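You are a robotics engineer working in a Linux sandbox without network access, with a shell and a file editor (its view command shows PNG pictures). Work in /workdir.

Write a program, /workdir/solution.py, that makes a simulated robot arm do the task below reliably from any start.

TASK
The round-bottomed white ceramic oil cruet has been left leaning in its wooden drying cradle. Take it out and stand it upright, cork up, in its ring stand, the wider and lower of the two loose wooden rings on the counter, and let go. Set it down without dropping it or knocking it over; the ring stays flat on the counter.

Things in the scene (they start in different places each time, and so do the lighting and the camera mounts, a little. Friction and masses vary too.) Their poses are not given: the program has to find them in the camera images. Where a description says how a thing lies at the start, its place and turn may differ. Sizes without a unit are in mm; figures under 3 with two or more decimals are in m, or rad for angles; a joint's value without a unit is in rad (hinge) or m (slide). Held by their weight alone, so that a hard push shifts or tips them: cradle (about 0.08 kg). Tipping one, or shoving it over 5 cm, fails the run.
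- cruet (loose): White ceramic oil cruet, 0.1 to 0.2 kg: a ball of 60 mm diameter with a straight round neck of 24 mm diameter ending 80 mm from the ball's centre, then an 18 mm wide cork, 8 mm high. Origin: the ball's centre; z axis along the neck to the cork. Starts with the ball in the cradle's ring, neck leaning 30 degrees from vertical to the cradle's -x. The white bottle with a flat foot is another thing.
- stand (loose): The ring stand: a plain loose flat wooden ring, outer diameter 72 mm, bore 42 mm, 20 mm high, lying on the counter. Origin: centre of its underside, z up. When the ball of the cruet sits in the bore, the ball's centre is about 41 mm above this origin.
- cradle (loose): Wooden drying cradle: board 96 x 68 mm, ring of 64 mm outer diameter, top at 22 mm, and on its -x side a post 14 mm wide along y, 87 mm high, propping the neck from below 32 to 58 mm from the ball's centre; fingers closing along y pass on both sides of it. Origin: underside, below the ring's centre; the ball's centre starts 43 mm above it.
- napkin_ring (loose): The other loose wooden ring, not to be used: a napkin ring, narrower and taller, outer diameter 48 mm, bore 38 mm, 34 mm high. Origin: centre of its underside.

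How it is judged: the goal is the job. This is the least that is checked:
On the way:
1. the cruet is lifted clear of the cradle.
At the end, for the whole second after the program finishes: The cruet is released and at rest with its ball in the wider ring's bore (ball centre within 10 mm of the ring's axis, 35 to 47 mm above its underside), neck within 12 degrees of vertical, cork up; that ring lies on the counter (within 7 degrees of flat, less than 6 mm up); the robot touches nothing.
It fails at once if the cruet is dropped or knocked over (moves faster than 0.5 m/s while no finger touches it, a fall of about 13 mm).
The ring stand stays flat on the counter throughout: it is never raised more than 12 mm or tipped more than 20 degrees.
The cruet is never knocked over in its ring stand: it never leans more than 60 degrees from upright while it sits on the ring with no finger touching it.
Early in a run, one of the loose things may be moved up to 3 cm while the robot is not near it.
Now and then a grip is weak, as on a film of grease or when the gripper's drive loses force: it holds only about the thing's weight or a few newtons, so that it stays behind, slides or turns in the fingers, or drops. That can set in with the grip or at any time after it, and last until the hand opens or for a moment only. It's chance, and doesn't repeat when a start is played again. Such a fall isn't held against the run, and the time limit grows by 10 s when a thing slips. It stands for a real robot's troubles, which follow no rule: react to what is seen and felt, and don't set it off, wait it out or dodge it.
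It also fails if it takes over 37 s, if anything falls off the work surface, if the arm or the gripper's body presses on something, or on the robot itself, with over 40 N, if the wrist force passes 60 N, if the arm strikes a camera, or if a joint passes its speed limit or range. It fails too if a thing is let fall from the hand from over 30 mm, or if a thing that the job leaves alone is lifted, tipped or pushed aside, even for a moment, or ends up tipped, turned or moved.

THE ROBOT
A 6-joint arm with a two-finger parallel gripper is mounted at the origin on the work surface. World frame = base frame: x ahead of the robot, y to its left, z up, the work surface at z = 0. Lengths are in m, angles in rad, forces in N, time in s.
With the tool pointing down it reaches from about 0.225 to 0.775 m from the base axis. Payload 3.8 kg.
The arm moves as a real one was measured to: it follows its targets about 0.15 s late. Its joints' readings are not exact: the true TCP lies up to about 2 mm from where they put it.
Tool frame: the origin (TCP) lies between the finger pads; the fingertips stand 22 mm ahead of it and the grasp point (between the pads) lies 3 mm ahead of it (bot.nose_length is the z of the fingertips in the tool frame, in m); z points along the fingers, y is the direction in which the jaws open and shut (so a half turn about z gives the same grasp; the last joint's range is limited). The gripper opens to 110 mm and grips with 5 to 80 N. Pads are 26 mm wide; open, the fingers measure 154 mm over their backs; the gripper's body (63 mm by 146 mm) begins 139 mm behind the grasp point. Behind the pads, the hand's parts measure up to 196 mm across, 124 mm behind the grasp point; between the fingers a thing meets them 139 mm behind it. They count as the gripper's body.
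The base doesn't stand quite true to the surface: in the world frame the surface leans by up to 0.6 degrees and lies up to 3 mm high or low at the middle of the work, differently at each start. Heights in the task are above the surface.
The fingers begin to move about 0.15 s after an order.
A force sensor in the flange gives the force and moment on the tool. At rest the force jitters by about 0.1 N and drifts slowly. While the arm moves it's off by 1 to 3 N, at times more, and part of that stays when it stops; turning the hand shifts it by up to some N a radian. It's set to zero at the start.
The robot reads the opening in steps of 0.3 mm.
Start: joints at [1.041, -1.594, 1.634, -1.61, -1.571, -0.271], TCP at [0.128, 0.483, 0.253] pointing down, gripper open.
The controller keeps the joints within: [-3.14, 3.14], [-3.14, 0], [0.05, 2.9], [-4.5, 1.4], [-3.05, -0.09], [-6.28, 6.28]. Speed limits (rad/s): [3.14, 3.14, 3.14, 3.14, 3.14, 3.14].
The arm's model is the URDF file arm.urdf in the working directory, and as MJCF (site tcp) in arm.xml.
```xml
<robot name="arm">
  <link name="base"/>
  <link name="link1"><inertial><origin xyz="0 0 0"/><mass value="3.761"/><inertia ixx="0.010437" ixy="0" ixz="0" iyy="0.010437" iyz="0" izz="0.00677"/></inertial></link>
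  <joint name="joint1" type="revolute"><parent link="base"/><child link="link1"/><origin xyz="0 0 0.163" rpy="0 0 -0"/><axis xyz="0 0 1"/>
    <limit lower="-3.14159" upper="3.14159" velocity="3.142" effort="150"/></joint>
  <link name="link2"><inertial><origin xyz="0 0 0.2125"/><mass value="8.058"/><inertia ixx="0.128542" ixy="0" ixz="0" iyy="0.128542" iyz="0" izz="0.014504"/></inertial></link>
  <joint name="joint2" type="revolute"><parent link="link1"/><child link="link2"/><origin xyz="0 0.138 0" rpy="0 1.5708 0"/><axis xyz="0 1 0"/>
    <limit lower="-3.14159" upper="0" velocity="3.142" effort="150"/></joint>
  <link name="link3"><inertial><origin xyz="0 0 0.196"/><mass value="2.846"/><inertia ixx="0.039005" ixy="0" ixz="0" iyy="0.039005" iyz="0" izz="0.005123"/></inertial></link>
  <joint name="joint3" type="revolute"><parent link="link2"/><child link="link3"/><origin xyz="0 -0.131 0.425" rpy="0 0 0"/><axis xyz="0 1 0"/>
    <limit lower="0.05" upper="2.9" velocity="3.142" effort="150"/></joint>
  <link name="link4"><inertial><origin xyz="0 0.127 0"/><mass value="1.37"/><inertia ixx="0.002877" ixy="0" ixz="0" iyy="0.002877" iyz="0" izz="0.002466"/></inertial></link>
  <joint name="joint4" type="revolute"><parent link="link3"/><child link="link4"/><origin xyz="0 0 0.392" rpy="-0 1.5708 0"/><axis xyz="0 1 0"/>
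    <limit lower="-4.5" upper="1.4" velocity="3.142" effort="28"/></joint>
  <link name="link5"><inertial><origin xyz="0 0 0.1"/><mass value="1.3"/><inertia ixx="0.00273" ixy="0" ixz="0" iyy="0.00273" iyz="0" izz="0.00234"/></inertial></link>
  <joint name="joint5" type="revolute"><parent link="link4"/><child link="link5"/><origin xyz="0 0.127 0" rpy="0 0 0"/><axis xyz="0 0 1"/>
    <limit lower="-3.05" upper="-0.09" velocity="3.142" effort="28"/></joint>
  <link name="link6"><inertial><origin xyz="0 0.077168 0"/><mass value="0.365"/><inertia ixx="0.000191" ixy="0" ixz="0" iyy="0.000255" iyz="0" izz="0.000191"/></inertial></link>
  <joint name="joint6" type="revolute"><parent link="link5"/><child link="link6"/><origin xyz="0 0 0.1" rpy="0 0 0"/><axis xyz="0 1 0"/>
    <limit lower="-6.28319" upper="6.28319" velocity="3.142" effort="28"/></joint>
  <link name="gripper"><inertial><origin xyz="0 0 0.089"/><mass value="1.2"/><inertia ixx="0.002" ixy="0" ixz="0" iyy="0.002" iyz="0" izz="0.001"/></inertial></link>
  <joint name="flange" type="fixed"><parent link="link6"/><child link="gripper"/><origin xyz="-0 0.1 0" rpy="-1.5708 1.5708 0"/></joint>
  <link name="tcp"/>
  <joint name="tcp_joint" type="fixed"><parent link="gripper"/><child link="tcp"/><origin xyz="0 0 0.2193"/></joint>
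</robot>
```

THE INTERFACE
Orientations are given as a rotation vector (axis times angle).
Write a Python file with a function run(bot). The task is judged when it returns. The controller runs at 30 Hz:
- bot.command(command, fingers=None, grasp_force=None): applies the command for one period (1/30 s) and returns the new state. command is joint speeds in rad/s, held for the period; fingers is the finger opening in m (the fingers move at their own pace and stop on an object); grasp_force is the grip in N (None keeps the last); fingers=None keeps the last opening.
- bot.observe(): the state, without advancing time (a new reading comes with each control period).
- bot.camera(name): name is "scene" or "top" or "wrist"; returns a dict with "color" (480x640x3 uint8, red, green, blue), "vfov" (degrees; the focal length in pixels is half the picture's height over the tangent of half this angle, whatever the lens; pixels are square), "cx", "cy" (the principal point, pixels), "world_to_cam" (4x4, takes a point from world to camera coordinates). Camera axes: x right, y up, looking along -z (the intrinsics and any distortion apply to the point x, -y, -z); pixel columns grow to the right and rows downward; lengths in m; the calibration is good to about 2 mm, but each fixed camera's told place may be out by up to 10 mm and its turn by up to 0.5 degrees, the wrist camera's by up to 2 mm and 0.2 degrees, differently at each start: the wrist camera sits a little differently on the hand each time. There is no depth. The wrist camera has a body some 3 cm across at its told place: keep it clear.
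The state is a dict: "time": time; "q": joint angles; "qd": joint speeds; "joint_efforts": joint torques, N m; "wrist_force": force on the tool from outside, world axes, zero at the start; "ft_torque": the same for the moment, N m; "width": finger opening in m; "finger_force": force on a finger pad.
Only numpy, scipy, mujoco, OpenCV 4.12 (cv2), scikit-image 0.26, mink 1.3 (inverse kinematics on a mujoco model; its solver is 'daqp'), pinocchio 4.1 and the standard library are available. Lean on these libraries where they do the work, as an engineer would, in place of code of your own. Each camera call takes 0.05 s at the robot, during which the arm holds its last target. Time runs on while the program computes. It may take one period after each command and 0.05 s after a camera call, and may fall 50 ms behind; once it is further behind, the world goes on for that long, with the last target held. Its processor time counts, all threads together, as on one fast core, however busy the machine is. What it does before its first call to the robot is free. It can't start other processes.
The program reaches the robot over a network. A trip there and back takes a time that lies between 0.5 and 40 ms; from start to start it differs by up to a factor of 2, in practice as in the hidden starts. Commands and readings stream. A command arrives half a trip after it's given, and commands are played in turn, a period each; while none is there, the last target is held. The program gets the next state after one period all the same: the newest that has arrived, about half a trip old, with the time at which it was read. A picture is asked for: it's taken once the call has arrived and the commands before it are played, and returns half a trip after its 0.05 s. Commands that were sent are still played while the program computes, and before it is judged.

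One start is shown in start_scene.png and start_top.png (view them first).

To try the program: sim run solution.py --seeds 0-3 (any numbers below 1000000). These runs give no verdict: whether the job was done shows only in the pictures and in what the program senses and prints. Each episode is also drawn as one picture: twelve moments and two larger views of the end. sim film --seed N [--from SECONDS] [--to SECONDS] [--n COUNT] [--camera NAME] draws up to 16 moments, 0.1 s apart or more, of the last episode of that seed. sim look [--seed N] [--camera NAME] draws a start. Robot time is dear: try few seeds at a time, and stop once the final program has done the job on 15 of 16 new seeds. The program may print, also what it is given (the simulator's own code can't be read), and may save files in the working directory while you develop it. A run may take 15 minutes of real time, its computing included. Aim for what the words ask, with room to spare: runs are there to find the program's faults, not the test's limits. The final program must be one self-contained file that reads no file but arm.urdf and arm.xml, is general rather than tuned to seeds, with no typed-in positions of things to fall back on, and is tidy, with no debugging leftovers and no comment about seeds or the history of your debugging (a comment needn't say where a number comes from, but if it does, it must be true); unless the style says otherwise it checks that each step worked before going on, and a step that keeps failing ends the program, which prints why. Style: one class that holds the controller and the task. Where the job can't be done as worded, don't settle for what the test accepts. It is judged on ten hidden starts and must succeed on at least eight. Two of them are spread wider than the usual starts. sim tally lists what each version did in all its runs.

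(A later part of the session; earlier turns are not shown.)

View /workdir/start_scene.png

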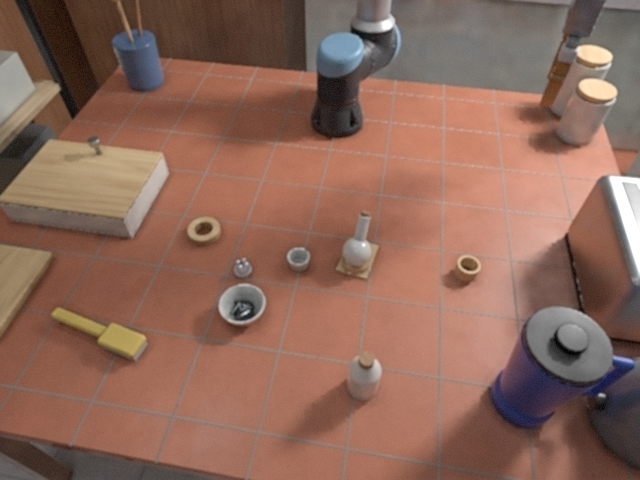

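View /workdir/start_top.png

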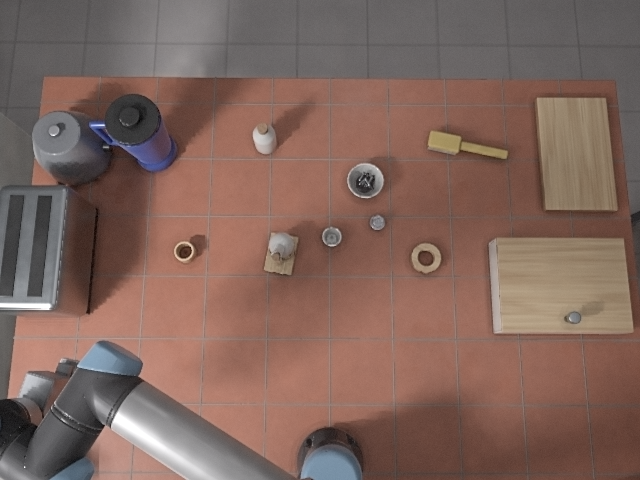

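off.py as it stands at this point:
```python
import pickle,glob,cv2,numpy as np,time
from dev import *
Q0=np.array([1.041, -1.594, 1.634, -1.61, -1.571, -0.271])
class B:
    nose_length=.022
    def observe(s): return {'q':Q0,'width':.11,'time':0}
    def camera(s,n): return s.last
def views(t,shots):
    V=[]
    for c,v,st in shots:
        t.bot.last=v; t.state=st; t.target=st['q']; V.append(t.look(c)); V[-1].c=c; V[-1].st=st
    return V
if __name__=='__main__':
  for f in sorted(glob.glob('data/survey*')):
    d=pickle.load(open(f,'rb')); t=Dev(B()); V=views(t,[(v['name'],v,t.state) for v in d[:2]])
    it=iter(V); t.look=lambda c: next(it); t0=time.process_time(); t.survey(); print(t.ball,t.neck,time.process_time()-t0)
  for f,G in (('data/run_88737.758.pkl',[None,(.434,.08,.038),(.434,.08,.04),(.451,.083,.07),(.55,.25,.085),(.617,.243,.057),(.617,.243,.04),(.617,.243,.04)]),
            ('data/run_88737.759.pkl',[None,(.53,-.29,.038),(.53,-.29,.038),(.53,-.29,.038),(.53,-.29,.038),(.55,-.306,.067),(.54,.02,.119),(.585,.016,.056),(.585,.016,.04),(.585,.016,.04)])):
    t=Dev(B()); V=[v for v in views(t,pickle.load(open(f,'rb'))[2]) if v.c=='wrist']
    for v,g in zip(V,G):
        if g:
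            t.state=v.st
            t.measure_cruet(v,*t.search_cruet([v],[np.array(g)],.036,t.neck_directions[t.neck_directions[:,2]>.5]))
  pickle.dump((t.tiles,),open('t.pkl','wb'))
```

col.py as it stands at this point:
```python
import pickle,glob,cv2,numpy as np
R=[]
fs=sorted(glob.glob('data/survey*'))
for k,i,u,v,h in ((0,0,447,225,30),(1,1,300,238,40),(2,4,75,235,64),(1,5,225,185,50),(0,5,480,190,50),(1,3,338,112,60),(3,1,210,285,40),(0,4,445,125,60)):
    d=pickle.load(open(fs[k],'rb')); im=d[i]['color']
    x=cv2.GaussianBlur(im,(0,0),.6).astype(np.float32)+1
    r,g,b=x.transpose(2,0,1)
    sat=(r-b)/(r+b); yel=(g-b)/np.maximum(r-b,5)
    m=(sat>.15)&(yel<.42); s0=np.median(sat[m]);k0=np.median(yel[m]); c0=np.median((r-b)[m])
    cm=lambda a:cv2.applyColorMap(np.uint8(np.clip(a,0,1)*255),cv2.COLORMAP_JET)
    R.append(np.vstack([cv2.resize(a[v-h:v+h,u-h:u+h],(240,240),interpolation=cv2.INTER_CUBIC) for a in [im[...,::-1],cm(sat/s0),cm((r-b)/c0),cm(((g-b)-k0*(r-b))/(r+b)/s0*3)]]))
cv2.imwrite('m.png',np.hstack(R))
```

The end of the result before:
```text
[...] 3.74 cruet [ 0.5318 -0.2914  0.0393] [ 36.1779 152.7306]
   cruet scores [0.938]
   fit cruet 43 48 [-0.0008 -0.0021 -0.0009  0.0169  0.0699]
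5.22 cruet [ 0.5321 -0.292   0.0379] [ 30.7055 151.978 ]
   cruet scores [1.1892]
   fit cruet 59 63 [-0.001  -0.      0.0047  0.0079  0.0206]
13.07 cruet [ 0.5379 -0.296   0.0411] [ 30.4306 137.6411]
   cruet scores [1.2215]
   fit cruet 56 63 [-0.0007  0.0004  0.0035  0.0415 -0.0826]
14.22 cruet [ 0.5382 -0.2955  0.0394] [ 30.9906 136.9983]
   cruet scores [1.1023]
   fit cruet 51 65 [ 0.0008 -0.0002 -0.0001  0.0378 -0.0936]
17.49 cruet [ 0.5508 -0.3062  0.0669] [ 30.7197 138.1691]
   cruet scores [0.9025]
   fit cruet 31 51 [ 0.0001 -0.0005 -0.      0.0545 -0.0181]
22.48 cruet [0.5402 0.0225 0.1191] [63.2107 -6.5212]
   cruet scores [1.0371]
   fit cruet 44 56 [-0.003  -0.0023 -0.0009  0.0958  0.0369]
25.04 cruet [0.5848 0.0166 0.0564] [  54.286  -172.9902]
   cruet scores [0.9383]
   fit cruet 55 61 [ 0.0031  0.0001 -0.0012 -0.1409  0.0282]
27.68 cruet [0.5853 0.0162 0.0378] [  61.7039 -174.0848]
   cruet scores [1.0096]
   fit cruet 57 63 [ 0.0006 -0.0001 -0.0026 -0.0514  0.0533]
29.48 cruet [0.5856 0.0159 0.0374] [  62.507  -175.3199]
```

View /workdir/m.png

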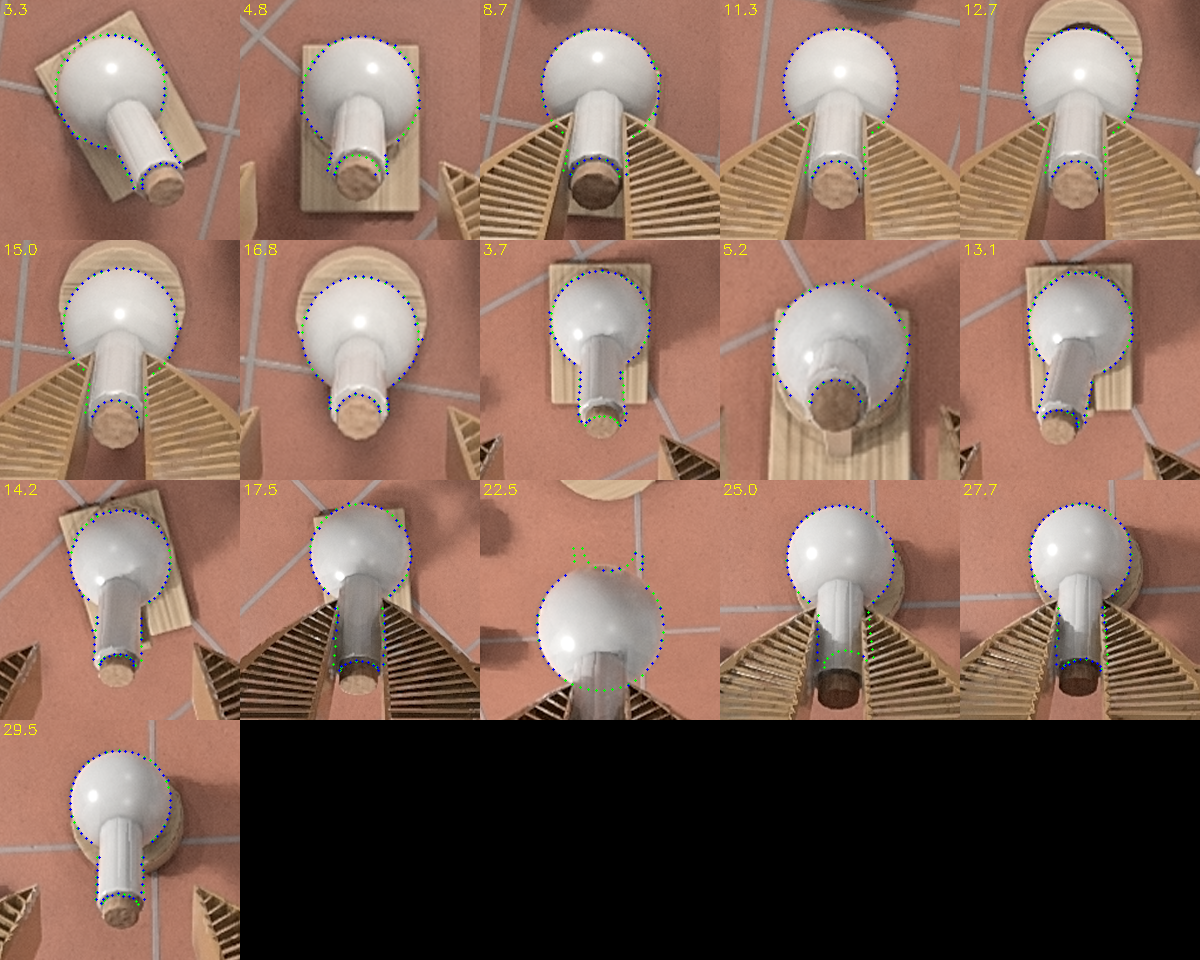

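```bash
cd /workdir; cat > col.py <<'E'
from off import *
R=[]
for f,I in (('data/run_88737.759.pkl',((1,(.53,-.29,.038)),(2,(.53,-.29,.038)),(5,(.55,-.306,.067)),(6,(.54,.02,.119)),(7,(.585,.016,.056)))),('data/run_88737.758.pkl',((1,(.434,.08,.038)),(2,(.434,.08,.04)),(3,(.451,.083,.07))))):
    t=Dev(B()); V=[v for v in views(t,pickle.load(open(f,'rb'))[2]) if v.c=='wrist']
    for i,g in I:
        v=V[i]; u,w=np.int32(t.project(v,np.array(g)))
        cm=lambda a:cv2.applyColorMap(np.uint8(np.clip(a,0,1)*255),cv2.COLORMAP_JET)
        R.append(np.vstack([cv2.resize(a[w-50:w+130,u-60:u+60],(240,360),interpolation=cv2.INTER_CUBIC) for a in [v.img[...,::-1],cm(v.pale),cm(v.wood)]]))
cv2.imwrite('m.png',np.hstack(R))
E
python col.py
```

View /workdir/m.png

View /workdir/pics/film_7_2.png

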